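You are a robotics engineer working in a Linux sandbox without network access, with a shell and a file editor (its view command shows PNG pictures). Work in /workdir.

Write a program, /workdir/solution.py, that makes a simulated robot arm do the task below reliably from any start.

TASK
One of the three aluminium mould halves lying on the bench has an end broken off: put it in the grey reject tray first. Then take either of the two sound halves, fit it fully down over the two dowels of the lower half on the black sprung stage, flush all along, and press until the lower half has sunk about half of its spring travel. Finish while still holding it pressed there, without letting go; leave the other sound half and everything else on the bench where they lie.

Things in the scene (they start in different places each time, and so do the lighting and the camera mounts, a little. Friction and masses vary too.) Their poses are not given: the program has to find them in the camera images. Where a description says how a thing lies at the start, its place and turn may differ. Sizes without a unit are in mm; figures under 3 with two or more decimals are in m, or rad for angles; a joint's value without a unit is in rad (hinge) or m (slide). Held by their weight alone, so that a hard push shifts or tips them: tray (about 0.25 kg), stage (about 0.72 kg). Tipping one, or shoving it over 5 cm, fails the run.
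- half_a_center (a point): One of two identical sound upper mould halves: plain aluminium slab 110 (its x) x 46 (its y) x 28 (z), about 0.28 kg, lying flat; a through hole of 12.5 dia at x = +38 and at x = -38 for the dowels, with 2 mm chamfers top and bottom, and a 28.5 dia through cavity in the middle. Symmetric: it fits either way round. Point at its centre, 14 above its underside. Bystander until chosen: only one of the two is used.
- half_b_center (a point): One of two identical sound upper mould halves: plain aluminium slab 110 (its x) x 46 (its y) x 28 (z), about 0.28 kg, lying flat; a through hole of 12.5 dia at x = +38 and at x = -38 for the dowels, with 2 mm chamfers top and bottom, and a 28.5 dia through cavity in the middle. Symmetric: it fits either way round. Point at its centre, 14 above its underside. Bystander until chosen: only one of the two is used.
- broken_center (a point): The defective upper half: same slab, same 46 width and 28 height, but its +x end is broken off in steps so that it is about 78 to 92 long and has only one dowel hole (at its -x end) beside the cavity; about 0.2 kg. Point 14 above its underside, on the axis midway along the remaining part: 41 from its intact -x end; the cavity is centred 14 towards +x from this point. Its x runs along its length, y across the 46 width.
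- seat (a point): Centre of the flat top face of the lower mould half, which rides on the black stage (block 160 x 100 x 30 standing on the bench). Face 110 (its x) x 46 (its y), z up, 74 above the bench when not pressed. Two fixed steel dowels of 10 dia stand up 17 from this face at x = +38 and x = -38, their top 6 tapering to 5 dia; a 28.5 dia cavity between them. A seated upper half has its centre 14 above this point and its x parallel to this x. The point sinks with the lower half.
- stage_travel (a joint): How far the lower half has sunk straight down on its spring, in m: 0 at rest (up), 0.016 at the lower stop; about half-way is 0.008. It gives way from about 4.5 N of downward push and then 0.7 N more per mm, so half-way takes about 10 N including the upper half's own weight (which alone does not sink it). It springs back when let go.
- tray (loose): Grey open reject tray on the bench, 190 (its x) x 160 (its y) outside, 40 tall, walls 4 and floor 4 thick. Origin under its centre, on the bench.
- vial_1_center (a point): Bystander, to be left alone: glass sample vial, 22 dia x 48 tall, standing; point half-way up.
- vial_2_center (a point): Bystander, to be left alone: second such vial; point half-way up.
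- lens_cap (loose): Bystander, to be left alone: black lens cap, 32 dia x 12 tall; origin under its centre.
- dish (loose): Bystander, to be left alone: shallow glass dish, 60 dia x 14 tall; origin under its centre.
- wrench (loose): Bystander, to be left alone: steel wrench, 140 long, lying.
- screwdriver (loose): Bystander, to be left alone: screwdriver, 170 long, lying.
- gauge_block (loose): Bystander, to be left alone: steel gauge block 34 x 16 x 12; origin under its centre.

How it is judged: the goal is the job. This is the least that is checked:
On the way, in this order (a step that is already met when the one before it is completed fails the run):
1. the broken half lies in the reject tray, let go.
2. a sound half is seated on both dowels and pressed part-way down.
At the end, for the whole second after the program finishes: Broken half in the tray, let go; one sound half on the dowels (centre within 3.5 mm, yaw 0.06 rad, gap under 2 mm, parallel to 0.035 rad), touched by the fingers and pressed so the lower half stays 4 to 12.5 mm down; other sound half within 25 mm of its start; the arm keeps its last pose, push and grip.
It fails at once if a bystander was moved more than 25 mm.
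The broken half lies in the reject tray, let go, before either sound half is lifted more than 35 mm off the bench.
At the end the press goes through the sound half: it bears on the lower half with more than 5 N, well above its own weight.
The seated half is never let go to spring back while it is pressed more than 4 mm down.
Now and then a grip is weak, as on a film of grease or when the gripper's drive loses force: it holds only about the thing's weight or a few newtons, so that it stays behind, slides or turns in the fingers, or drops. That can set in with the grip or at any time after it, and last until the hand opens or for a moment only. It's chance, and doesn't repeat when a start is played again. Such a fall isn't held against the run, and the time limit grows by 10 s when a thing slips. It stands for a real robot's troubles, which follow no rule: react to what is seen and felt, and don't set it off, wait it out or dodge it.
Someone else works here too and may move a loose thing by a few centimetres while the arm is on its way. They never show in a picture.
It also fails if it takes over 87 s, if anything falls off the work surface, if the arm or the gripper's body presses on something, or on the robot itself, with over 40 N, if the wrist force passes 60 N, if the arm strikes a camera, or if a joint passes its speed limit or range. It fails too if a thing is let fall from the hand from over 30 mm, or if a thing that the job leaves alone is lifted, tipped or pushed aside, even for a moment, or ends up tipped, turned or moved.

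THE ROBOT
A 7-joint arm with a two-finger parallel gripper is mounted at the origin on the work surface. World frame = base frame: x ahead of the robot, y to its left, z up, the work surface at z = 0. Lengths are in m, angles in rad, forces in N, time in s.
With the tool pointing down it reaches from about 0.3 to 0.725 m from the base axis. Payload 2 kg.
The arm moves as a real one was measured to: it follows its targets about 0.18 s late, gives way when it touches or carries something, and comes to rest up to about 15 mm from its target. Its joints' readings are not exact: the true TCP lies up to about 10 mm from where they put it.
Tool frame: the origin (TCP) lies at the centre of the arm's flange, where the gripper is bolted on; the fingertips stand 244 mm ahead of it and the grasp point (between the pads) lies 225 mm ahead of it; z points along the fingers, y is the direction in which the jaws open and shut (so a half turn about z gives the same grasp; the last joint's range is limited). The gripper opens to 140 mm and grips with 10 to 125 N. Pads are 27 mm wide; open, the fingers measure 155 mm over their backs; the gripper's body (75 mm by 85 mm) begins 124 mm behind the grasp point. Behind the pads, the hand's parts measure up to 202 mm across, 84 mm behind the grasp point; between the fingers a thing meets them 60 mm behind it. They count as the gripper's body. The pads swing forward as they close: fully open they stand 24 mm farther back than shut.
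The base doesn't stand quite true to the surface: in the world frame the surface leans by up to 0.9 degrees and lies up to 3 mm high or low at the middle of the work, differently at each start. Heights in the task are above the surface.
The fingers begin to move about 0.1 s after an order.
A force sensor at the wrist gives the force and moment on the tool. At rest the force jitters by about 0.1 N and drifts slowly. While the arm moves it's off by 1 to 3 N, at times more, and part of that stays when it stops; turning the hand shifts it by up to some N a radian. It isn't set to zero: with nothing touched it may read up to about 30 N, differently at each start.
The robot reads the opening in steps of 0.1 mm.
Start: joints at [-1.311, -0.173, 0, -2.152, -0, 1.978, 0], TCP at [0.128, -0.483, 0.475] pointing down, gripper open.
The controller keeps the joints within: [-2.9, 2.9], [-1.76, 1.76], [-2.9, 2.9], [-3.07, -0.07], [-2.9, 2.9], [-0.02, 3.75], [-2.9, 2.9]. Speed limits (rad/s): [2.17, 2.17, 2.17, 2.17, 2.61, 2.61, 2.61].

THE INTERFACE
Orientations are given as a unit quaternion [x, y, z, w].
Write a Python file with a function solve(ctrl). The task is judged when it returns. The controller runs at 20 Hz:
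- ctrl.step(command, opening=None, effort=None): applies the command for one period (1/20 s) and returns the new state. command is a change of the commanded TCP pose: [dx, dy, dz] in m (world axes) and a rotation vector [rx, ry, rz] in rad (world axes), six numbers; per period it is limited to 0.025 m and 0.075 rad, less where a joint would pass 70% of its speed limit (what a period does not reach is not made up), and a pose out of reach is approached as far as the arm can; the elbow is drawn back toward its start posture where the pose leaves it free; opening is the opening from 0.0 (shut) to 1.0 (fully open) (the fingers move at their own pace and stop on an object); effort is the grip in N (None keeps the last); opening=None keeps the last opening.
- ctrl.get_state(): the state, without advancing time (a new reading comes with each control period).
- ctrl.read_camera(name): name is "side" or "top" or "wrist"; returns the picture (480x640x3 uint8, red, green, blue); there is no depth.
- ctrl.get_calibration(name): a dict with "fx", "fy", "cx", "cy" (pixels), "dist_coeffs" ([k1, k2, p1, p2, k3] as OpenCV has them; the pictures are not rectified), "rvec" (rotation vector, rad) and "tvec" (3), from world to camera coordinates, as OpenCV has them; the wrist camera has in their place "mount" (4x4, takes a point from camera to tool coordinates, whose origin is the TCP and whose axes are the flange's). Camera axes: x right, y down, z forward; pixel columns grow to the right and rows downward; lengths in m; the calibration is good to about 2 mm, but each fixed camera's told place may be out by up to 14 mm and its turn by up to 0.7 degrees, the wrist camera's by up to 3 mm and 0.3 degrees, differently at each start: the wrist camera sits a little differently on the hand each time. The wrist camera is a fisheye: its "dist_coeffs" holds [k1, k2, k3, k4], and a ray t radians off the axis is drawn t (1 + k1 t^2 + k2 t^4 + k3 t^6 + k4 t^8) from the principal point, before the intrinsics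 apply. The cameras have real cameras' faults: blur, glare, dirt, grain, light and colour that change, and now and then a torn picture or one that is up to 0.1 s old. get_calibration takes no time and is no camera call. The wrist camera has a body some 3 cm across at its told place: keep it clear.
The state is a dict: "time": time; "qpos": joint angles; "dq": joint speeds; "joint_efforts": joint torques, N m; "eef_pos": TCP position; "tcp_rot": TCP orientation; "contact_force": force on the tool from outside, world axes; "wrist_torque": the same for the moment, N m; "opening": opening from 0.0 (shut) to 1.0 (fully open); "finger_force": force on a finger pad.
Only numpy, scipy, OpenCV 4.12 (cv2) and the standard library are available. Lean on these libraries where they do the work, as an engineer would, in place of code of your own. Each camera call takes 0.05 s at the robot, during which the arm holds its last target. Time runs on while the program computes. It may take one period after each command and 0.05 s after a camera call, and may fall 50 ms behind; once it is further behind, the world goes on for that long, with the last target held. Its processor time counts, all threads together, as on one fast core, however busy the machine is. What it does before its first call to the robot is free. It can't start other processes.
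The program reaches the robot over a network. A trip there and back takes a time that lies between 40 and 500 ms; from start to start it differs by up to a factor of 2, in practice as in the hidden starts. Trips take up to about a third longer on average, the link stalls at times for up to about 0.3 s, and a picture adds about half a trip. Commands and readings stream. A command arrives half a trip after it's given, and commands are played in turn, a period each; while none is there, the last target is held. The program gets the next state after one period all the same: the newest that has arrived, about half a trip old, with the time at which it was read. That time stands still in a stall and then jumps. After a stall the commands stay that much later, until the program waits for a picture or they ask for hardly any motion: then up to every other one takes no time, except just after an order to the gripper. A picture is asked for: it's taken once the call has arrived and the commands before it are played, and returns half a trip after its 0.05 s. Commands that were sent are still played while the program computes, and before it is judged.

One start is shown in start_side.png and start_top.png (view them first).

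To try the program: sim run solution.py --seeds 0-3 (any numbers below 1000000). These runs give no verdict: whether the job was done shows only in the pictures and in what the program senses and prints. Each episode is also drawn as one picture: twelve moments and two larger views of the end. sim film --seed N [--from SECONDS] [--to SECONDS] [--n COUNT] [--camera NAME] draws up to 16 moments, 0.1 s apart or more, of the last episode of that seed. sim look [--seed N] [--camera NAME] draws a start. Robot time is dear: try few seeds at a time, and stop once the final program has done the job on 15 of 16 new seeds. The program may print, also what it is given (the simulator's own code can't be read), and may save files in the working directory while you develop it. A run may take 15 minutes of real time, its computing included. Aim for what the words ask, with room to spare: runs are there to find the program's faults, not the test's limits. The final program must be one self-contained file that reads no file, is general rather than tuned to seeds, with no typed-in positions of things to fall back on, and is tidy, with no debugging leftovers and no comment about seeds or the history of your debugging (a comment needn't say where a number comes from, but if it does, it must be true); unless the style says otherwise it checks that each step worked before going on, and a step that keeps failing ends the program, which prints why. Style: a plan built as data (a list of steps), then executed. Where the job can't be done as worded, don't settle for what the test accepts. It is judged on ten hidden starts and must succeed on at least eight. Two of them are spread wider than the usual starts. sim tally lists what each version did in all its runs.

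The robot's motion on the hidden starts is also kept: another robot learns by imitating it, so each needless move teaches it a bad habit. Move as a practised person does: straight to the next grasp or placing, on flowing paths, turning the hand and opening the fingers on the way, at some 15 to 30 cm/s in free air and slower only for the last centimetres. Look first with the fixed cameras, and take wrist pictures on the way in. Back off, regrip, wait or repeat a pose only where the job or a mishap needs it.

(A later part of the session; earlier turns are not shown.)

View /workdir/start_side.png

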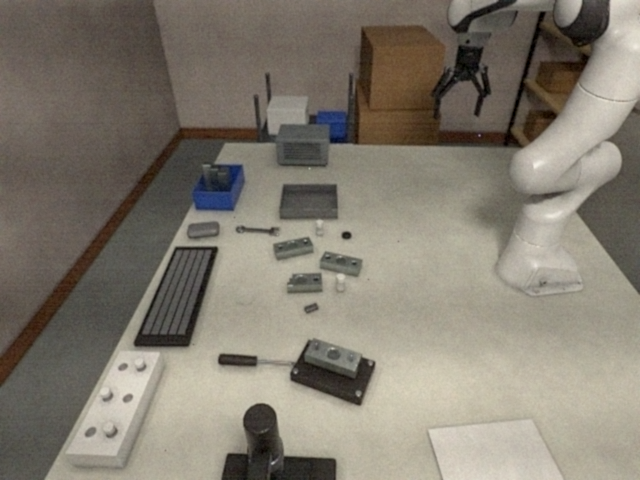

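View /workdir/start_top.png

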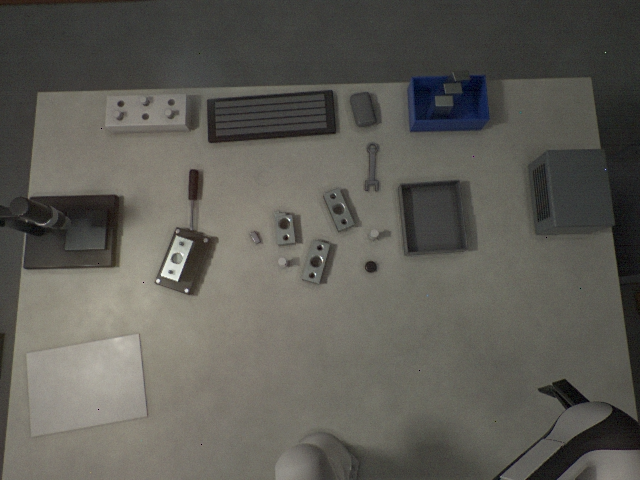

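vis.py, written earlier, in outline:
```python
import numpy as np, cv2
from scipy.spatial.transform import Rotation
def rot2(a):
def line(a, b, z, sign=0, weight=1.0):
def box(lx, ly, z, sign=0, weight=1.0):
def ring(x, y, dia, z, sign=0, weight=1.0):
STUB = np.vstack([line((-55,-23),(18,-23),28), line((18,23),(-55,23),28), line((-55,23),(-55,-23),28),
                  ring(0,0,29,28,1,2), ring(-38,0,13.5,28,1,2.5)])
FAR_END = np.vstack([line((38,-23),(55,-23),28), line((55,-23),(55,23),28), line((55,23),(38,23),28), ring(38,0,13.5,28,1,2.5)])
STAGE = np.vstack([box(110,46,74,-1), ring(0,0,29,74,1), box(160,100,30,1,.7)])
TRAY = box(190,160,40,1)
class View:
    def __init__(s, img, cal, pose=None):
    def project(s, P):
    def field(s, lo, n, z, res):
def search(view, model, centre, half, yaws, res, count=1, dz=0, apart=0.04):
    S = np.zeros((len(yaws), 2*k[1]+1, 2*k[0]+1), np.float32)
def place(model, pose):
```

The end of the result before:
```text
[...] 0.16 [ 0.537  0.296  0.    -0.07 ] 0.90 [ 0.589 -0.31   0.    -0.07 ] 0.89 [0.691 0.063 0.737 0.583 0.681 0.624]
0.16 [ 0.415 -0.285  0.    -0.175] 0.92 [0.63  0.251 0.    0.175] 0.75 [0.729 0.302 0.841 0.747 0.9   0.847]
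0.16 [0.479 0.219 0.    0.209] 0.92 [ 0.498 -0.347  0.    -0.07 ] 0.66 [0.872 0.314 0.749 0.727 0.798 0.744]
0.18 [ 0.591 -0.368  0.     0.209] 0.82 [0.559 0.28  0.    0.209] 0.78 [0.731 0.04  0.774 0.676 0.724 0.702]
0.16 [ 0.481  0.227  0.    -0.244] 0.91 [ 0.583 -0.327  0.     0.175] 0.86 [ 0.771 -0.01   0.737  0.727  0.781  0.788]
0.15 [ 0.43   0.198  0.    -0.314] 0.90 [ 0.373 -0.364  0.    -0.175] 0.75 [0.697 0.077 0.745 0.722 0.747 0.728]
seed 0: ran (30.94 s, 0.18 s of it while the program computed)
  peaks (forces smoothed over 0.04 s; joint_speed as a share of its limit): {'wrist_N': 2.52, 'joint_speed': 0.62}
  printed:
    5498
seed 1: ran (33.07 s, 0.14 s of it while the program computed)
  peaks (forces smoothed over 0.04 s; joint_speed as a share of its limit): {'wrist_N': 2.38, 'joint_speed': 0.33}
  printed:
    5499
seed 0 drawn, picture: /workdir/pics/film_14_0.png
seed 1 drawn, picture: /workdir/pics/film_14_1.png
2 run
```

```bash
cd /workdir; python3 -c "import matplotlib" ; cat > t2.py <<'E'
import pickle,sys
from vis import *
np.set_printoptions(precision=1,suppress=True,linewidth=200)
for k,f in enumerate(['d/p_5498.pkl','d/p_5499.pkl']):
    d=pickle.load(open(f,'rb'))
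    ims=[p[1][:,:,::-1] for p in d['pics']]
    ims=[ims[i] for i in (1,2,4,6,7,9)]
    cv2.imwrite(f'pics/m{k}.png',np.vstack([np.hstack(ims[:3]),np.hstack(ims[3:])]))
    for p in d['pics']: print(p[0],p[2]['time'],p[3]['time'],(p[3]['eef_pos']-p[2]['eef_pos'])*1e3)
    if k==0:
      for i,(p,q,s) in enumerate(d['log']):
        if i%3==0: print('%.2f'%s['time'],p*1e3,(s['eef_pos']-p)*1e3,(Rotation.from_quat(s['tcp_rot'])*Rotation.from_quat(q).inv()).as_rotvec()*1e3,s['contact_force'],s['wrist_torque']*100,'%.3f'%s['opening'])
E
python3 t2.py
```

View /workdir/pics/m0.png

View /workdir/pics/m1.png

```text
broken 4.5167 4.8417 [16.9 12.6 -3.3]
broken 5.6333 5.9167 [ 0.6  0.  -0.5]
broken 7.4333 7.7417 [ 0.1  0.  -0.5]
tray 9.7917 10.1083 [-49.3   4.9  -5.6]
tray 10.925 11.2167 [-0.1  0.   0.1]
stage 13.975 14.2667 [  1.9 -24.9   1.7]
stage 15.05 15.35 [ 0.1  0.  -0. ]
stage 16.8333 17.1917 [ 0.  -0.  -0.1]
sound 19.8333 20.1833 [17.9 34.2 -4.4]
sound 20.9833 21.2917 [ 0.1 -0.  -0.1]
sound 22.775 23.2667 [ 0.   0.1 -0.2]
sound 29.25 29.575 [-0. -0. -0.]
0.42 [ 128.7 -483.   476. ] [-0.3 -0.3  0. ] [-0.  -0.  -0.8] [  5.7  11.1 -18.7] [38.2 -0.7 10.8] 1.000
0.57 [ 132.4 -479.3  475.4] [-4.  -4.   0.6] [ -0.   -0.  -12.7] [  5.8  11.2 -19. ] [37.3  0.2 11.2] 1.000
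0.72 [ 140.3 -471.4  474.3] [-11.8 -11.8   1.7] [ -0.   -0.  -37.6] [  5.6  11.1 -19.1] [35.5  1.5 11.4] 0.870
0.88 [ 152.1 -459.7  472.6] [-21.1 -22.9   3.4] [ -0.2   0.6 -70. ] [  4.8  10.8 -18.9] [32.9  6.2 10.8] 0.573
1.02 [ 167.3 -444.5  470.3] [-29.4 -35.8   5.1] [   0.3    2.2 -104. ] [  5.6  10.8 -18.8] [30.7  5.2 10.3] 0.520
1.19 [ 185.7 -426.2  467.7] [-32.6 -45.3   5.1] [   4.9    7.2 -128.8] [  5.4  10.7 -18.9] [29.6  1.7  9.6] 0.520
1.33 [ 207.  -405.   464.5] [-38.9 -54.1   6.4] [   7.3   12.7 -160.2] [  4.6  11.3 -19.1] [31.3 -1.8  9.2] 0.520
1.49 [ 230.8 -381.3  461.1] [-45.1 -60.9   8.2] [   7.7   19.7 -183.4] [  5.4  11.3 -18.7] [26.5  0.   8.7] 0.520
1.62 [ 256.7 -355.5  457.3] [-54.1 -70.   10.1] [   8.1   25.4 -213.5] [  4.7  11.6 -18.1] [26.  -0.7  8.3] 0.520
1.78 [ 284.5 -327.8  453.2] [-55.2 -71.7  10.9] [   7.9   27.7 -221.6] [  3.4  11.6 -19.1] [24.8 -3.3  7.8] 0.520
1.92 [ 313.8 -298.7  449. ] [-61.3 -77.7  11.9] [   6.3   28.  -243.8] [  5.9  10.9 -18.3] [23.3 -4.1  7.2] 0.520
2.09 [ 344.2 -268.3  444.5] [-59.5 -75.1  11.7] [   3.7   27.6 -240.3] [  4.9  11.1 -19. ] [20.8 -5.4  6. ] 0.520
2.24 [ 375.5 -237.2  440. ] [-61.9 -76.1  11.9] [   0.7   26.7 -248.2] [  5.1  10.3 -18.5] [19.4 -5.3  5.4] 0.520
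2.38 [ 407.3 -205.5  435.3] [-66.3 -77.6  12.9] [  -3.9   24.5 -259.3] [  4.3  10.1 -19.7] [17.7 -8.7  5. ] 0.520
2.53 [ 439.2 -173.7  430.7] [-70.6 -75.1  15.4] [ -12.6   19.2 -263.2] [  2.3  10.6 -18.3] [20.3 -7.2  3.6] 0.520
2.67 [ 471. -142.  426.] [-79.1 -75.5  16. ] [ -21.1   13.6 -275.6] [  4.5  11.  -18.8] [21.  -7.9  3.8] 0.520
2.83 [ 502.3 -110.9  421.5] [-81.1 -68.6  12.9] [ -24.6    7.7 -264.4] [  4.5  11.8 -19.1] [19.3 -4.3  2.9] 0.520
2.98 [532.7 -80.6 417. ] [-82.7 -66.5  12.5] [ -16.4    0.5 -263.7] [  4.2   9.6 -18.4] [13.6 -5.7  1.3] 0.520
3.12 [562.  -51.4 412.8] [-85.7 -67.9  13.3] [  -6.2   -3.9 -270.8] [  4.7  10.8 -19.3] [12.5 -7.9  0.6] 0.520
3.28 [589.8 -23.7 408.7] [-80.9 -62.3  13. ] [  -4.    -4.5 -250.8] [  4.7  10.1 -19.1] [  8.1 -10.3  -0.5] 0.520
3.43 [615.7   2.1 404.9] [-78.  -59.3  12.6] [  -3.9   -6.5 -238.4] [  3.9  10.6 -17.8] [  7.8 -11.4  -1.3] 0.520
3.59 [639.5  25.8 401.5] [-72.  -54.   11.4] [  -2.2  -13.7 -218.5] [  3.7  10.8 -18.9] [  6.8 -14.7  -1.5] 0.520
3.73 [660.7  46.9 398.4] [-69.6 -52.   10.5] [   0.6  -17.6 -210.3] [  3.   10.1 -18.7] [  4.4 -14.7  -2.8] 0.520
3.89 [679.1  65.3 395.7] [-61.  -42.8   8.9] [   4.9  -16.4 -181. ] [  4.5  10.3 -19.8] [  4.6 -17.5  -3.7] 0.520
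4.04 [694.4  80.5 393.4] [-54.2 -36.2   8. ] [   8.5  -14.1 -159.2] [  4.   10.1 -18.2] [  3.  -19.1  -3.9] 0.520
4.19 [706.1  92.2 391.7] [-46.3 -29.7   6.8] [  11.2  -11.5 -135.6] [  4.7   9.1 -18.7] [  1.  -23.1  -4.8] 0.520
4.33 [714.  100.  390.6] [-38.1 -23.1   5.1] [  13.2   -8.8 -111.9] [  3.7   9.9 -18.8] [ -0.3 -25.2  -5.4] 0.520
4.48 [717.7 103.7 390. ] [-27.7 -14.4   3.1] [ 14.9  -6.1 -82.3] [  4.   10.5 -19.2] [  0.2 -26.4  -5.9] 0.520
4.92 [718. 104. 390.] [-6.8  1.  -0.9] [  7.1  -4.9 -27.6] [  4.1   9.9 -18.9] [  0.1 -27.6  -7.6] 0.520
5.09 [718. 104. 390.] [-5.4  0.7 -0.3] [  5.4  -5.4 -25.5] [  3.8   9.9 -19.1] [  0.3 -25.6  -6.5] 0.520
5.23 [718. 104. 390.] [-4.8 -0.2  0.1] [  0.3  -6.9 -24.5] [  4.1   9.3 -18.6] [ -0.3 -25.   -6.6] 0.520
5.38 [718. 104. 390.] [-4.4 -0.5 -0.2] [ -7.4  -8.3 -22.9] [  4.   10.  -18.7] [  3.3 -25.4  -6.6] 0.520
5.51 [718. 104. 390.] [-4.2 -0.2 -0.7] [-12.5  -8.7 -21.9] [  3.9   9.5 -18.8] [  3.  -25.4  -6.6] 0.520
5.98 [718. 104. 389.] [-3.3  0.1 -0.6] [-13.9  -7.2 -21.4] [  3.9   9.7 -18.8] [  4.2 -25.3  -6.9] 0.520
6.11 [718.  104.  376.1] [-3.2  0.3 12.3] [-14.4  -7.5 -21.1] [  4.    9.7 -18.7] [  4.5 -25.4  -6.1] 0.520
6.26 [718. 104. 355.] [-3.2  0.1 33.2] [-14.7  -7.  -21.2] [  3.8   9.6 -18.7] [  3.4 -24.3  -6.4] 0.520
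6.41 [718.  104.  333.9] [-2.8 -0.1 50.4] [-15.3  -1.9 -21.6] [  3.5   9.6 -18. ] [  3.5 -22.2  -6.7] 0.520
6.58 [718. 104. 321.] [-0.2  0.3 47.1] [-14.5   1.9 -21.4] [  3.4   9.4 -17.8] [  4.2 -27.6  -7.4] 0.520
6.73 [718. 104. 320.] [ 1.8  0.8 23.6] [-14.    4.3 -20.7] [  3.8   9.1 -18.6] [  3.1 -28.3  -7. ] 0.520
6.86 [718. 104. 320.] [2.5 0.9 6.8] [-14.1   6.6 -20.3] [  4.2   9.5 -19.1] [  3.6 -28.7  -7.1] 0.520
7.02 [718. 104. 320.] [ 2.9  0.8 -1.3] [-14.3   7.6 -20.4] [  3.8   9.6 -19.6] [  3.6 -29.4  -6.6] 0.520
7.18 [718. 104. 320.] [ 3.2  1.  -1.5] [-13.2   6.1 -20.5] [  3.7   9.9 -18.5] [  4.  -29.2  -6.5] 0.520
7.31 [718. 104. 320.] [ 3.2  1.1 -1.7] [-13.    5.9 -20.4] [  4.1   9.7 -18.9] [  3.5 -29.4  -7.6] 0.520
7.80 [718.  104.  322.8] [ 3.3  1.1 -5.3] [-13.4   6.1 -20.3] [  4.3   9.9 -18.8] [  4.7 -30.1  -7.2] 0.520
7.93 [718.  104.  355.2] [  3.3   1.2 -37.7] [-13.7   6.  -20.2] [  4.4   9.9 -18.8] [  4.5 -29.8  -7.1] 0.520
8.09 [718.  104.  398.4] [  3.4   1.  -78.9] [-13.3   3.3 -20.3] [  3.8  10.1 -19.9] [  3.3 -25.1  -7.5] 0.520
8.24 [718. 104. 420.] [  2.9   0.7 -84.7] [-12.6  -4.9 -20.7] [  4.1   9.9 -20.9] [  4.9 -28.4  -5.9] 0.520
8.38 [709.9 105.6 419.2] [ 10.   -1.4 -50.9] [-13.6  -7.1 -44.9] [  3.7   8.6 -19.9] [  5.7 -28.1  -7. ] 0.520
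8.53 [688.  109.8 417.1] [29.  -6.  -5.7] [ -11.9  -13.9 -108.3] [  4.   10.4 -16.9] [  4.6 -25.5  -6.4] 0.520
8.70 [655.4 116.  413.9] [ 58.  -10.5  12.2] [  -9.1  -17.9 -183.5] [  4.8   9.1 -17. ] [  2.2 -36.3  -7. ] 0.520
8.84 [615.6 123.7 410. ] [ 90.6 -13.9  10.2] [ -12.2   -5.8 -251.6] [  4.5   9.5 -19.1] [  0.3 -36.6  -8. ] 0.520
8.99 [571.9 132.1 405.7] [116.1 -15.2   7. ] [ -15.1    0.2 -298.1] [  4.7   8.2 -18.1] [ -0.3 -43.7  -8. ] 0.520
9.15 [527.7 140.6 401.4] [127.8 -13.7   8.7] [ -15.3    4.  -315. ] [  5.5   9.  -18.3] [  2.2 -44.5  -8.7] 0.520
9.28 [486.2 148.5 397.4] [133.5 -12.4  12. ] [ -15.6    7.6 -327.4] [  5.    8.6 -18.7] [  3.2 -44.2  -8.6] 0.520
9.44 [450.9 155.3 393.9] [121.1  -8.2  12.6] [ -17.6   13.  -296.2] [  4.1   9.6 -17. ] [  6.1 -43.6  -9.9] 0.520
9.60 [425.  160.3 391.4] [98.9 -3.8 10.3] [ -20.6   17.7 -242.5] [  5.7   7.9 -16.9] [  7.9 -42.6  -9.4] 0.520
9.75 [411.9 162.8 390.1] [72.6 -0.3  7.3] [ -23.5   19.  -181.1] [  3.8   8.2 -18.7] [  9.9 -42.8 -10.3] 0.520
10.22 [411. 163. 390.] [9.4 5.  0.3] [-27.7  11.8 -25.4] [  3.6   8.9 -18.7] [ 14.1 -44.6  -9.4] 0.520
10.38 [411. 163. 390.] [ 8.1  4.1 -0.2] [-27.3  10.  -20.9] [  4.8   8.6 -18.7] [ 15.4 -51.5  -9.8] 0.520
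10.51 [411. 163. 390.] [ 8.2  3.5 -0.5] [-26.7   9.8 -20.5] [  4.7   8.7 -18.6] [ 13.9 -50.8  -9.7] 0.520
10.67 [411. 163. 390.] [ 8.4  3.  -0.4] [-25.3  10.  -20.9] [  4.8   8.6 -18.5] [ 13.3 -50.4 -10.5] 0.520
10.82 [411. 163. 390.] [ 8.4  3.1 -0.3] [-24.   10.3 -20.6] [  4.5   8.5 -18.7] [ 12.9 -50.5 -10. ] 0.520
11.26 [411.  162.5 390.1] [ 8.2  3.7 -0.3] [-20.1  11.6 -18.6] [  4.4   8.3 -18.8] [ 10.7 -50.2 -10.5] 0.520
11.42 [411.  154.7 391. ] [ 8.1 11.4 -1.2] [-19.6  11.9  -1.3] [  4.4   8.3 -19. ] [ 11.6 -51.1 -10.3] 0.520
11.57 [411.1 138.6 392.8] [ 8.3 26.8 -3.1] [-18.7  12.7  33. ] [  4.5   9.  -18.7] [ 17.4 -49.7  -9.7] 0.520
11.71 [411.3 115.2 395.5] [ 9.1 45.4 -6. ] [-16.3  14.5  74.9] [  4.6   9.  -18.6] [ 17.9 -52.4 -10.1] 0.520
11.88 [411.4  85.6 398.9] [10.3 61.8 -8.6] [ -9.7  15.2 113. ] [  4.1   8.6 -19.1] [ 16.8 -50.9 -11.2] 0.520
12.01 [411.6  50.9 402.9] [ 11.2  79.4 -10.8] [ -2.7  12.9 153.8] [  4.3   8.9 -19.6] [ 15.3 -48.1 -10.4] 0.520
12.17 [411.8  12.  407.4] [ 12.4  88.8 -12. ] [  6.8   8.7 176.5] [  4.4   9.1 -19.8] [ 10.3 -47.1 -10.6] 0.520
12.31 [412.1 -29.9 412.2] [ 12.8  97.6 -13. ] [ 10.    6.9 202.8] [  4.7   9.1 -18.8] [  6.6 -45.6 -10.5] 0.520
12.46 [412.3 -73.7 417.2] [ 12.5 102.1 -13.2] [ 10.9   4.7 221.6] [  3.3  10.1 -18. ] [  2.8 -42.3 -10.2] 0.520
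12.62 [ 412.5 -118.5  422.4] [ 10.5  99.5 -13.6] [ 11.5   1.  225.1] [  4.2   9.5 -18.4] [ -0.2 -40.9  -9.8] 0.520
12.76 [ 412.8 -163.   427.5] [  6.3 105.  -16.8] [ 12.2  -3.1 243. ] [  3.5   9.2 -18.5] [ -2.7 -34.4 -10.1] 0.520
12.92 [ 413.  -206.3  432.5] [  0.2 102.1 -16.7] [ 12.8 -11.5 240.7] [  4.1   8.8 -19.9] [ -5.2 -29.3  -8.6] 0.520
13.07 [ 413.2 -247.3  437.2] [ -5.8  97.9 -12.3] [ 12.1 -24.  230.4] [  4.9   9.8 -18.8] [ -3.7 -20.7  -8. ] 0.520
13.22 [ 413.5 -285.   441.5] [-8.8 93.7 -9.4] [  9.4 -30.9 218.6] [  3.5   9.2 -18.6] [ -4.1 -17.6  -5.9] 0.520
13.37 [ 413.6 -318.1  445.3] [-9.7 88.6 -8.6] [  2.6 -29.9 207.1] [  4.3  10.1 -19.6] [ -3.6 -15.6  -5.5] 0.520
13.53 [ 413.8 -345.8  448.5] [-9.9 76.2 -7.7] [ -8.3 -22.4 181.1] [  3.4  10.4 -19.3] [ -0.5 -14.5  -5.7] 0.520
13.68 [ 413.9 -366.9  450.9] [-9.8 63.2 -6.6] [-17.5 -13.5 153.8] [  4.4   9.7 -18.4] [ -1.4 -14.   -4.9] 0.520
13.81 [ 414.  -380.3  452.5] [-9.2 50.9 -5.4] [-19.3  -9.8 125.6] [  3.    9.  -18.4] [  0.9 -13.7  -4.2] 0.520
13.97 [ 414. -385.  453.] [-7.9 29.9 -3.3] [-19.2  -6.7  78.6] [  2.9   9.6 -16.9] [  1.4 -12.8  -4.1] 0.520
14.42 [ 414. -385.  453.] [-4.6  3.  -1.6] [-17.8   1.1  21.7] [  4.2  10.1 -18.7] [  5.1 -14.6  -3.6] 0.520
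14.56 [ 414. -385.  453.] [-3.5  3.7 -1.2] [-17.6   1.5  21.2] [  4.   10.  -18.6] [  8.2 -13.6  -3.3] 0.520
14.71 [ 414. -385.  453.] [-3.1  4.1 -1. ] [-17.4   1.4  21.1] [  4.1  10.1 -19. ] [  6.8 -13.9  -3. ] 0.520
14.86 [ 414. -385.  453.] [-3.1  3.9 -1. ] [-17.2   1.3  20.7] [  3.8  10.  -18.9] [  5.8 -13.6  -3.4] 0.520
15.02 [ 414. -385.  453.] [-3.2  3.8 -1. ] [-16.9   1.1  20.4] [  3.7  10.  -18.9] [  6.9 -13.5  -3.1] 0.520
15.43 [ 414.  -385.   449.1] [-3.2  3.8  2.8] [-16.4   0.8  20. ] [  3.9  10.1 -18.9] [  6.2 -13.8  -3.8] 0.520
15.61 [ 414.  -385.   432.6] [-3.3  3.7 19.3] [-16.3   0.7  19.9] [  3.7   9.9 -18.9] [  6.  -12.6  -3. ] 0.520
15.74 [ 414.  -385.   410.6] [-3.   3.6 40.1] [-15.1   2.7  20. ] [  4.4  10.2 -17.9] [  6.4 -14.3  -3.5] 0.520
15.91 [ 414.  -385.   391.3] [-1.1  2.  49.6] [-10.4  11.7  19.3] [  4.4  10.8 -18.2] [  6.2 -14.9  -3.6] 0.520
16.06 [ 414. -385.  383.] [ 1.4  0.1 39.5] [-8.9 16.3 17.8] [  4.8   9.7 -18.2] [  5.  -17.9  -4.1] 0.520
16.20 [ 414. -385.  383.] [ 2.7 -0.7 19.5] [-7.7 19.7 16.4] [  3.9   9.6 -19.7] [  3.8 -19.5  -4.1] 0.520
16.34 [ 414. -385.  383.] [ 3.1 -1.1  4.7] [-6.4 23.  15.8] [  4.4   9.6 -19.8] [  2.6 -19.5  -4.2] 0.520
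16.51 [ 414. -385.  383.] [ 3.2 -1.3  0.6] [-5.9 23.3 15.8] [  4.4  10.3 -18.5] [  2.4 -23.   -4.5] 0.520
16.66 [ 414. -385.  383.] [ 3.2 -1.5  0.6] [-6.  21.8 15.6] [  4.1  10.2 -18.5] [  4.8 -20.1  -3.8] 0.520
16.81 [ 414. -385.  383.] [ 3.2 -1.6  0.5] [-5.4 21.1 15.5] [  3.9  10.4 -18.8] [  4.1 -19.8  -4.4] 0.520
17.29 [ 414.  -385.   386.8] [ 3.2 -1.6 -3.5] [-3.7 19.5 15.7] [  4.    9.8 -18.7] [  4.  -19.6  -4. ] 0.520
17.43 [ 414.  -385.   401.5] [  3.2  -1.7 -18.1] [-3.6 19.4 15.7] [  4.1  10.  -18.9] [  2.7 -19.   -4. ] 0.520
17.59 [ 414.  -385.   416.2] [  3.2  -1.6 -32.1] [-4.  18.1 15.9] [  3.9  10.4 -19.7] [  2.8 -17.4  -4.1] 0.520
17.73 [ 414.3 -384.4  420. ] [  2.6  -1.7 -29. ] [-8.2 10.6 18.6] [  3.6  10.4 -19.8] [  3.  -16.8  -3.5] 0.520
17.87 [ 418.3 -375.5  419.3] [ -2.2 -10.  -15.4] [-9.6  5.3 53.6] [  4.3  10.5 -18.7] [  4.3 -15.7  -3.5] 0.520
18.04 [ 426.6 -357.3  417.9] [-11.3 -26.6  -1.6] [-11.3   0.  120.7] [  3.7   9.8 -18. ] [  1.6 -11.2  -3. ] 0.520
18.19 [ 438.4 -331.4  415.9] [-19.9 -48.    1.7] [ -9.9   0.2 199. ] [  2.7   8.6 -19.4] [-2.7 -5.5 -2. ] 0.520
18.32 [ 453.  -299.4  413.4] [-27.3 -71.6   3.9] [ -7.5   0.9 280.2] [  3.6   9.6 -18.4] [-5.2 -6.3 -2.2] 0.520
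18.48 [ 469.6 -262.9  410.6] [-29.1 -86.8   4.5] [ -1.9   2.7 331.1] [  3.6   8.6 -19.6] [-6.5 -9.1 -0.9] 0.520
18.64 [ 487.5 -223.4  407.6] [-30.6 -95.    5. ] [  5.4   6.7 379.5] [  3.9  11.7 -19. ] [ 10.1 -16.7   0.7] 0.520
18.77 [ 506.1 -182.7  404.5] [ -37.3 -109.5    6.8] [  9.6   9.6 442.6] [  4.2   9.8 -17.5] [-1.4 -7.4  1.3] 0.520
18.94 [ 524.5 -142.2  401.4] [ -38.3 -110.3    7.8] [ 11.2  11.6 448.4] [  4.5  10.9 -18.5] [ 1.7 -7.2  2.3] 0.520
19.07 [ 542.1 -103.5  398.4] [ -40.7 -114.     8.4] [ 10.9  11.3 474.9] [  2.9  10.2 -19.2] [ 8.5 -9.9  3.3] 0.520
19.23 [558.1 -68.4 395.7] [ -38.7 -100.6    9.5] [  8.8   9.2 439.4] [  3.   11.6 -18.4] [17.3 -8.4  5.2] 0.520
19.37 [571.9 -38.2 393.4] [-40.8 -93.1  11.1] [  7.2   5.8 418.7] [  5.1  11.1 -19.6] [22.1 -9.8  6. ] 0.520
19.54 [582.6 -14.7 391.6] [-39.2 -71.4   8.3] [  8.6   3.  336.9] [  4.7  11.1 -18.6] [28.5 -4.   7.1] 0.520
19.68 [589.5   0.6 390.4] [-35.8 -57.    6.3] [ 12.8   2.1 276.9] [  5.   12.1 -19.9] [31.  -5.7  8.1] 0.520
19.83 [592.   6. 390.] [-25.9 -33.8   4.1] [ 16.3   1.1 177.9] [  4.8  11.4 -19.6] [35.  -9.3  8.8] 0.520
20.31 [592.   6. 390.] [-6.2  1.6 -0.8] [18.3 -1.5 19.9] [  5.8  11.8 -18.9] [ 34.6 -10.3   9.6] 0.520
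20.47 [592.   6. 390.] [-5.7  0.  -0.5] [18.  -2.5 13.2] [  5.7  11.1 -18.7] [30.9 -9.5  9.7] 0.520
20.59 [592.   6. 390.] [-5.5 -0.9 -0.3] [17.4 -2.9 11.4] [  6.2  11.2 -18.7] [31.  -9.3 10.4] 0.520
20.76 [592.   6. 390.] [-5.4 -1.1 -0.3] [16.  -2.9 11. ] [  6.   11.3 -18.8] [32.1 -9.   9.8] 0.520
20.93 [592.   6. 390.] [-5.4 -0.8 -0.4] [14.4 -2.8 11.3] [  5.8  11.3 -18.9] [33.8 -8.1 10.1] 0.520
21.39 [592.    6.  386.1] [-5.3 -0.7  3.3] [11.2 -2.7 11.1] [  5.7  11.5 -18.5] [34.2 -9.  10.2] 0.520
21.52 [592.    6.  369.6] [-5.3 -0.7 19.9] [11.  -2.7 11.2] [  5.7  11.5 -18.3] [34.5 -8.  10.3] 0.520
21.68 [592.    6.  347.6] [-5.1 -0.8 40.1] [10.7  0.3 10.9] [  5.7  11.8 -18.2] [34.  -8.4 10.6] 0.520
21.82 [592.    6.  328.3] [-3.  -0.9 50.6] [12.   5.2 10.7] [  6.5  11.3 -17.9] [33.9 -8.9 10.1] 0.520
21.98 [592.   6. 320.] [ 0.6 -1.  38.6] [15.3  7.7 10.1] [  5.5  11.2 -18.1] [ 32.6 -13.2   9.5] 0.520
22.13 [592.   6. 320.] [ 2.3 -1.2 15.7] [18.3 11.6  9.2] [  5.8  11.1 -19.3] [ 31.5 -12.7   9.6] 0.520
22.15 [592.   6. 320.] [ 2.4 -1.2 13.5] [18.5 12.1  9.1] [  5.8  11.5 -19.9] [ 32.  -13.8   9.8] 0.520
22.43 [592.   6. 320.] [ 3.5 -1.  -0.9] [18.8 14.5  9. ] [  5.9  11.7 -18.2] [ 31.7 -12.9   9.8] 0.520
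22.59 [592.   6. 320.] [ 3.6 -0.7 -0.8] [18.3 13.4  9.4] [  5.8  11.4 -18.3] [ 33.1 -14.4   9.1] 0.520
22.73 [592.   6. 320.] [ 3.6 -0.8 -0.9] [17.2 13.3  9.4] [  5.7  11.6 -18.6] [ 32.3 -14.3   9.2] 0.520
23.37 [594.   6. 320.] [ 1.7 -0.7 -1.1] [12.6 13.3  9.6] [  5.8  11.5 -18.4] [ 34.9 -13.1   9.7] 0.520
23.52 [594.   6. 320.] [ 1.7 -0.7 -1.1] [12.4 13.2  9.6] [  5.6  11.7 -18.6] [ 35.3 -13.2   9.5] 0.520
23.66 [594.   6. 320.] [ 1.7 -0.8 -1.1] [11.8 12.9  9.4] [  5.6  11.3 -18.8] [ 34.6 -12.9   8.3] 0.520
23.81 [594.   6. 320.] [ 1.7 -0.8 -1.1] [11.  12.8  9.4] [  5.7  11.3 -18.6] [ 34.  -12.7   9.8] 0.520
23.97 [594.   6. 320.] [ 1.7 -0.8 -1.2] [ 9.9 12.8  9.5] [  5.6  11.4 -18.8] [ 34.3 -12.3   9.2] 0.520
24.06 [596.   6. 320.] [-0.2 -0.8 -1.2] [ 9.4 12.7  9.5] [  5.7  11.3 -19. ] [ 35.3 -13.1   9.7] 0.520
24.06 [596.   6. 320.] [-0.2 -0.8 -1.2] [ 9.4 12.7  9.5] [  5.7  11.3 -19. ] [ 35.3 -13.1   9.7] 0.520
24.38 [596.   6. 320.] [-0.2 -0.7 -1.3] [ 7.7 12.8  9.6] [  5.8  11.1 -18.8] [ 35.5 -14.1  10.2] 0.520
24.50 [596.   6. 320.] [-0.2 -0.7 -1.2] [ 7.5 12.6  9.7] [  5.8  11.1 -18.8] [ 35.2 -13.1   9.9] 0.520
24.72 [596.   6. 320.] [-0.2 -0.8 -1.3] [ 6.6 12.3  9.5] [  5.5  11.3 -18.8] [ 36.1 -13.    9.5] 0.520
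24.87 [596.   8. 320.] [-0.2 -2.8 -1.3] [ 5.9 12.3  9.6] [  5.6  11.4 -18.8] [ 36.1 -13.   10.2] 0.520
24.99 [596.   8. 320.] [-0.2 -2.7 -1.3] [ 5.3 12.3  9.6] [  5.5  11.2 -18.6] [ 36.4 -12.9   9.7] 0.520
25.17 [596.   8. 320.] [-0.2 -2.7 -1.3] [ 4.5 12.3  9.6] [  5.7  11.4 -18.9] [ 36.2 -12.2   9.7] 0.520
25.31 [596.   8. 320.] [-0.2 -2.1 -1.3] [ 4.1 12.3 10.7] [  5.7  11.3 -18.4] [ 36.1 -12.2   9.8] 0.520
25.47 [596.   8. 320.] [-0.2 -0.8 -1.3] [ 3.5 12.3 12.9] [  5.9  11.5 -18.7] [ 37.8 -13.    9.9] 0.520
25.60 [596.  10. 320.] [-0.2 -2.6 -1.4] [ 3.  12.3 13.2] [  5.8  11.1 -18.6] [ 36.8 -13.1   9. ] 0.520
25.76 [596.  10. 320.] [-0.2 -2.9 -1.4] [ 2.4 12.3 12.8] [  5.7  11.5 -18.3] [ 37.  -12.6   9.5] 0.520
25.78 [596.  10. 320.] [-0.2 -2.9 -1.4] [ 2.3 12.3 12.8] [  5.9  11.6 -18.4] [ 36.7 -12.7   9.5] 0.520
26.07 [596.  10. 320.] [-0.2 -2.2 -1.4] [ 1.5 12.3 14. ] [  5.7  11.1 -18.2] [ 37.5 -13.1   9.3] 0.520
26.22 [596.  10. 320.] [-0.2 -1.  -1.4] [ 1.2 12.3 16. ] [  5.5  11.4 -19. ] [ 38.1 -12.4  10.6] 0.520
26.36 [596.  10. 322.] [-0.2 -0.8 -3.4] [ 0.8 12.2 16.3] [  5.7  11.1 -18.8] [ 37.2 -12.3  10.2] 0.520
26.51 [596.  10. 322.] [-0.2 -1.  -3.4] [ 0.3 12.3 15.9] [  5.7  11.2 -18.8] [ 35.9 -13.2   9. ] 0.520
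26.65 [596.  10. 322.] [-0.2 -1.1 -3.4] [-0.1 12.2 15.8] [  5.7  11.1 -18.9] [ 37.4 -12.2   9.9] 0.520
26.79 [596.  10. 322.] [-0.2 -1.1 -3.4] [-0.4 12.3 15.8] [  5.5  11.2 -19. ] [ 37.3 -12.3   9.3] 0.520
26.92 [596.  10. 322.] [-0.2 -1.1 -3.4] [-0.7 12.3 15.9] [  5.6  11.1 -18.9] [ 36.3 -12.2  10.2] 0.520
26.92 [596.  10. 320.] [-0.2 -1.1 -1.4] [-0.7 12.3 15.9] [  5.6  11.1 -18.9] [ 36.3 -12.2  10.2] 0.520
27.26 [596.  10. 320.] [-0.2 -1.1 -1.5] [-1.4 12.3 15.9] [  5.8  11.3 -19. ] [ 37.2 -12.4   9.5] 0.520
27.42 [596.  10. 320.] [-0.2 -1.1 -1.5] [-1.8 12.3 15.9] [  5.7  11.2 -18.7] [ 37.6 -13.3   9.4] 0.520
27.53 [596.  10. 320.] [-0.2 -1.1 -1.5] [-2.  12.3 15.9] [  5.8  11.3 -18.7] [ 38.4 -12.4   8.9] 0.520
27.70 [596.  10. 320.] [-0.2 -1.1 -1.5] [-2.3 12.2 15.9] [  5.8  11.1 -18.8] [ 38.5 -12.4   9.5] 0.520
27.86 [592.  10. 320.] [ 3.8 -1.1 -1.5] [-2.6 12.2 15.9] [  5.7  11.2 -18.8] [ 37.8 -12.4   9.5] 0.520
28.01 [592.  10. 320.] [ 3.8 -1.1 -1.5] [-3.  12.3 15.9] [  5.6  11.  -18.8] [ 38.1 -12.6   9.7] 0.520
28.14 [592.  10. 320.] [ 3.8 -1.  -1.5] [-3.2 12.2 16. ] [  5.6  11.4 -18.8] [ 38.1 -11.9  10. ] 0.520
28.31 [592.  10. 320.] [ 3.8 -1.  -1.5] [-3.4 12.3 16.1] [  5.6  11.2 -18.7] [ 38.3 -12.    9.6] 0.520
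28.42 [592.  10. 320.] [ 3.8 -1.  -1.5] [-3.6 12.3 16.1] [  5.4  11.5 -18.5] [ 38.7 -12.6   9.5] 0.520
28.42 [592.   6. 320.] [ 3.8  3.  -1.5] [-3.6 12.3 16.1] [  5.4  11.5 -18.5] [ 38.7 -12.6   9.5] 0.520
28.77 [592.   6. 320.] [ 3.8  3.  -1.5] [-3.9 12.3 16.1] [  5.7  11.2 -18.8] [ 38.6 -12.5   9.4] 0.520
28.91 [592.   6. 320.] [ 3.8  2.8 -1.5] [-4.  12.3 15.7] [  5.6  11.9 -18.7] [ 45.5 -12.7  10.2] 0.520
29.06 [592.   6. 320.] [ 3.8  0.5 -1.5] [-5.1 12.3 11.9] [  5.7  11.5 -18.5] [ 37.3 -12.2   9.4] 0.520
29.21 [592.   6. 320.] [ 3.9 -0.6 -1.5] [-5.6 12.3 10.2] [  5.8  11.1 -18.7] [ 38.  -11.9   9.9] 0.520
broken 3.7833 4.25 [26.9 26.2 -6.7]
broken 5.0583 5.5083 [ 0.5  0.1 -0.4]
broken 7.0167 7.475 [ 0.1  0.1 -0.8]
tray 9.9917 10.4333 [-25.   36.9  -0.9]
tray 11.2667 11.7417 [-0.1 -0.   0.1]
stage 14.9417 15.4167 [  2.5 -40.6   2.7]
stage 16.225 16.725 [-0.  -0.  -0.1]
stage 18.2167 18.7083 [-0. -0.  0.]
sound 21.4167 21.85 [-4.7 48.9 -6. ]
sound 22.6583 23.1833 [-0.1  0.5  0.1]
sound 24.65 25.15 [0.  0.  0.3]
sound 31.125 31.65 [ 0. -0.  0.]
Traceback (most recent call last):
  File "<string>", line 1, in <module>
    import matplotlib
ModuleNotFoundError: No module named 'matplotlib'
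```

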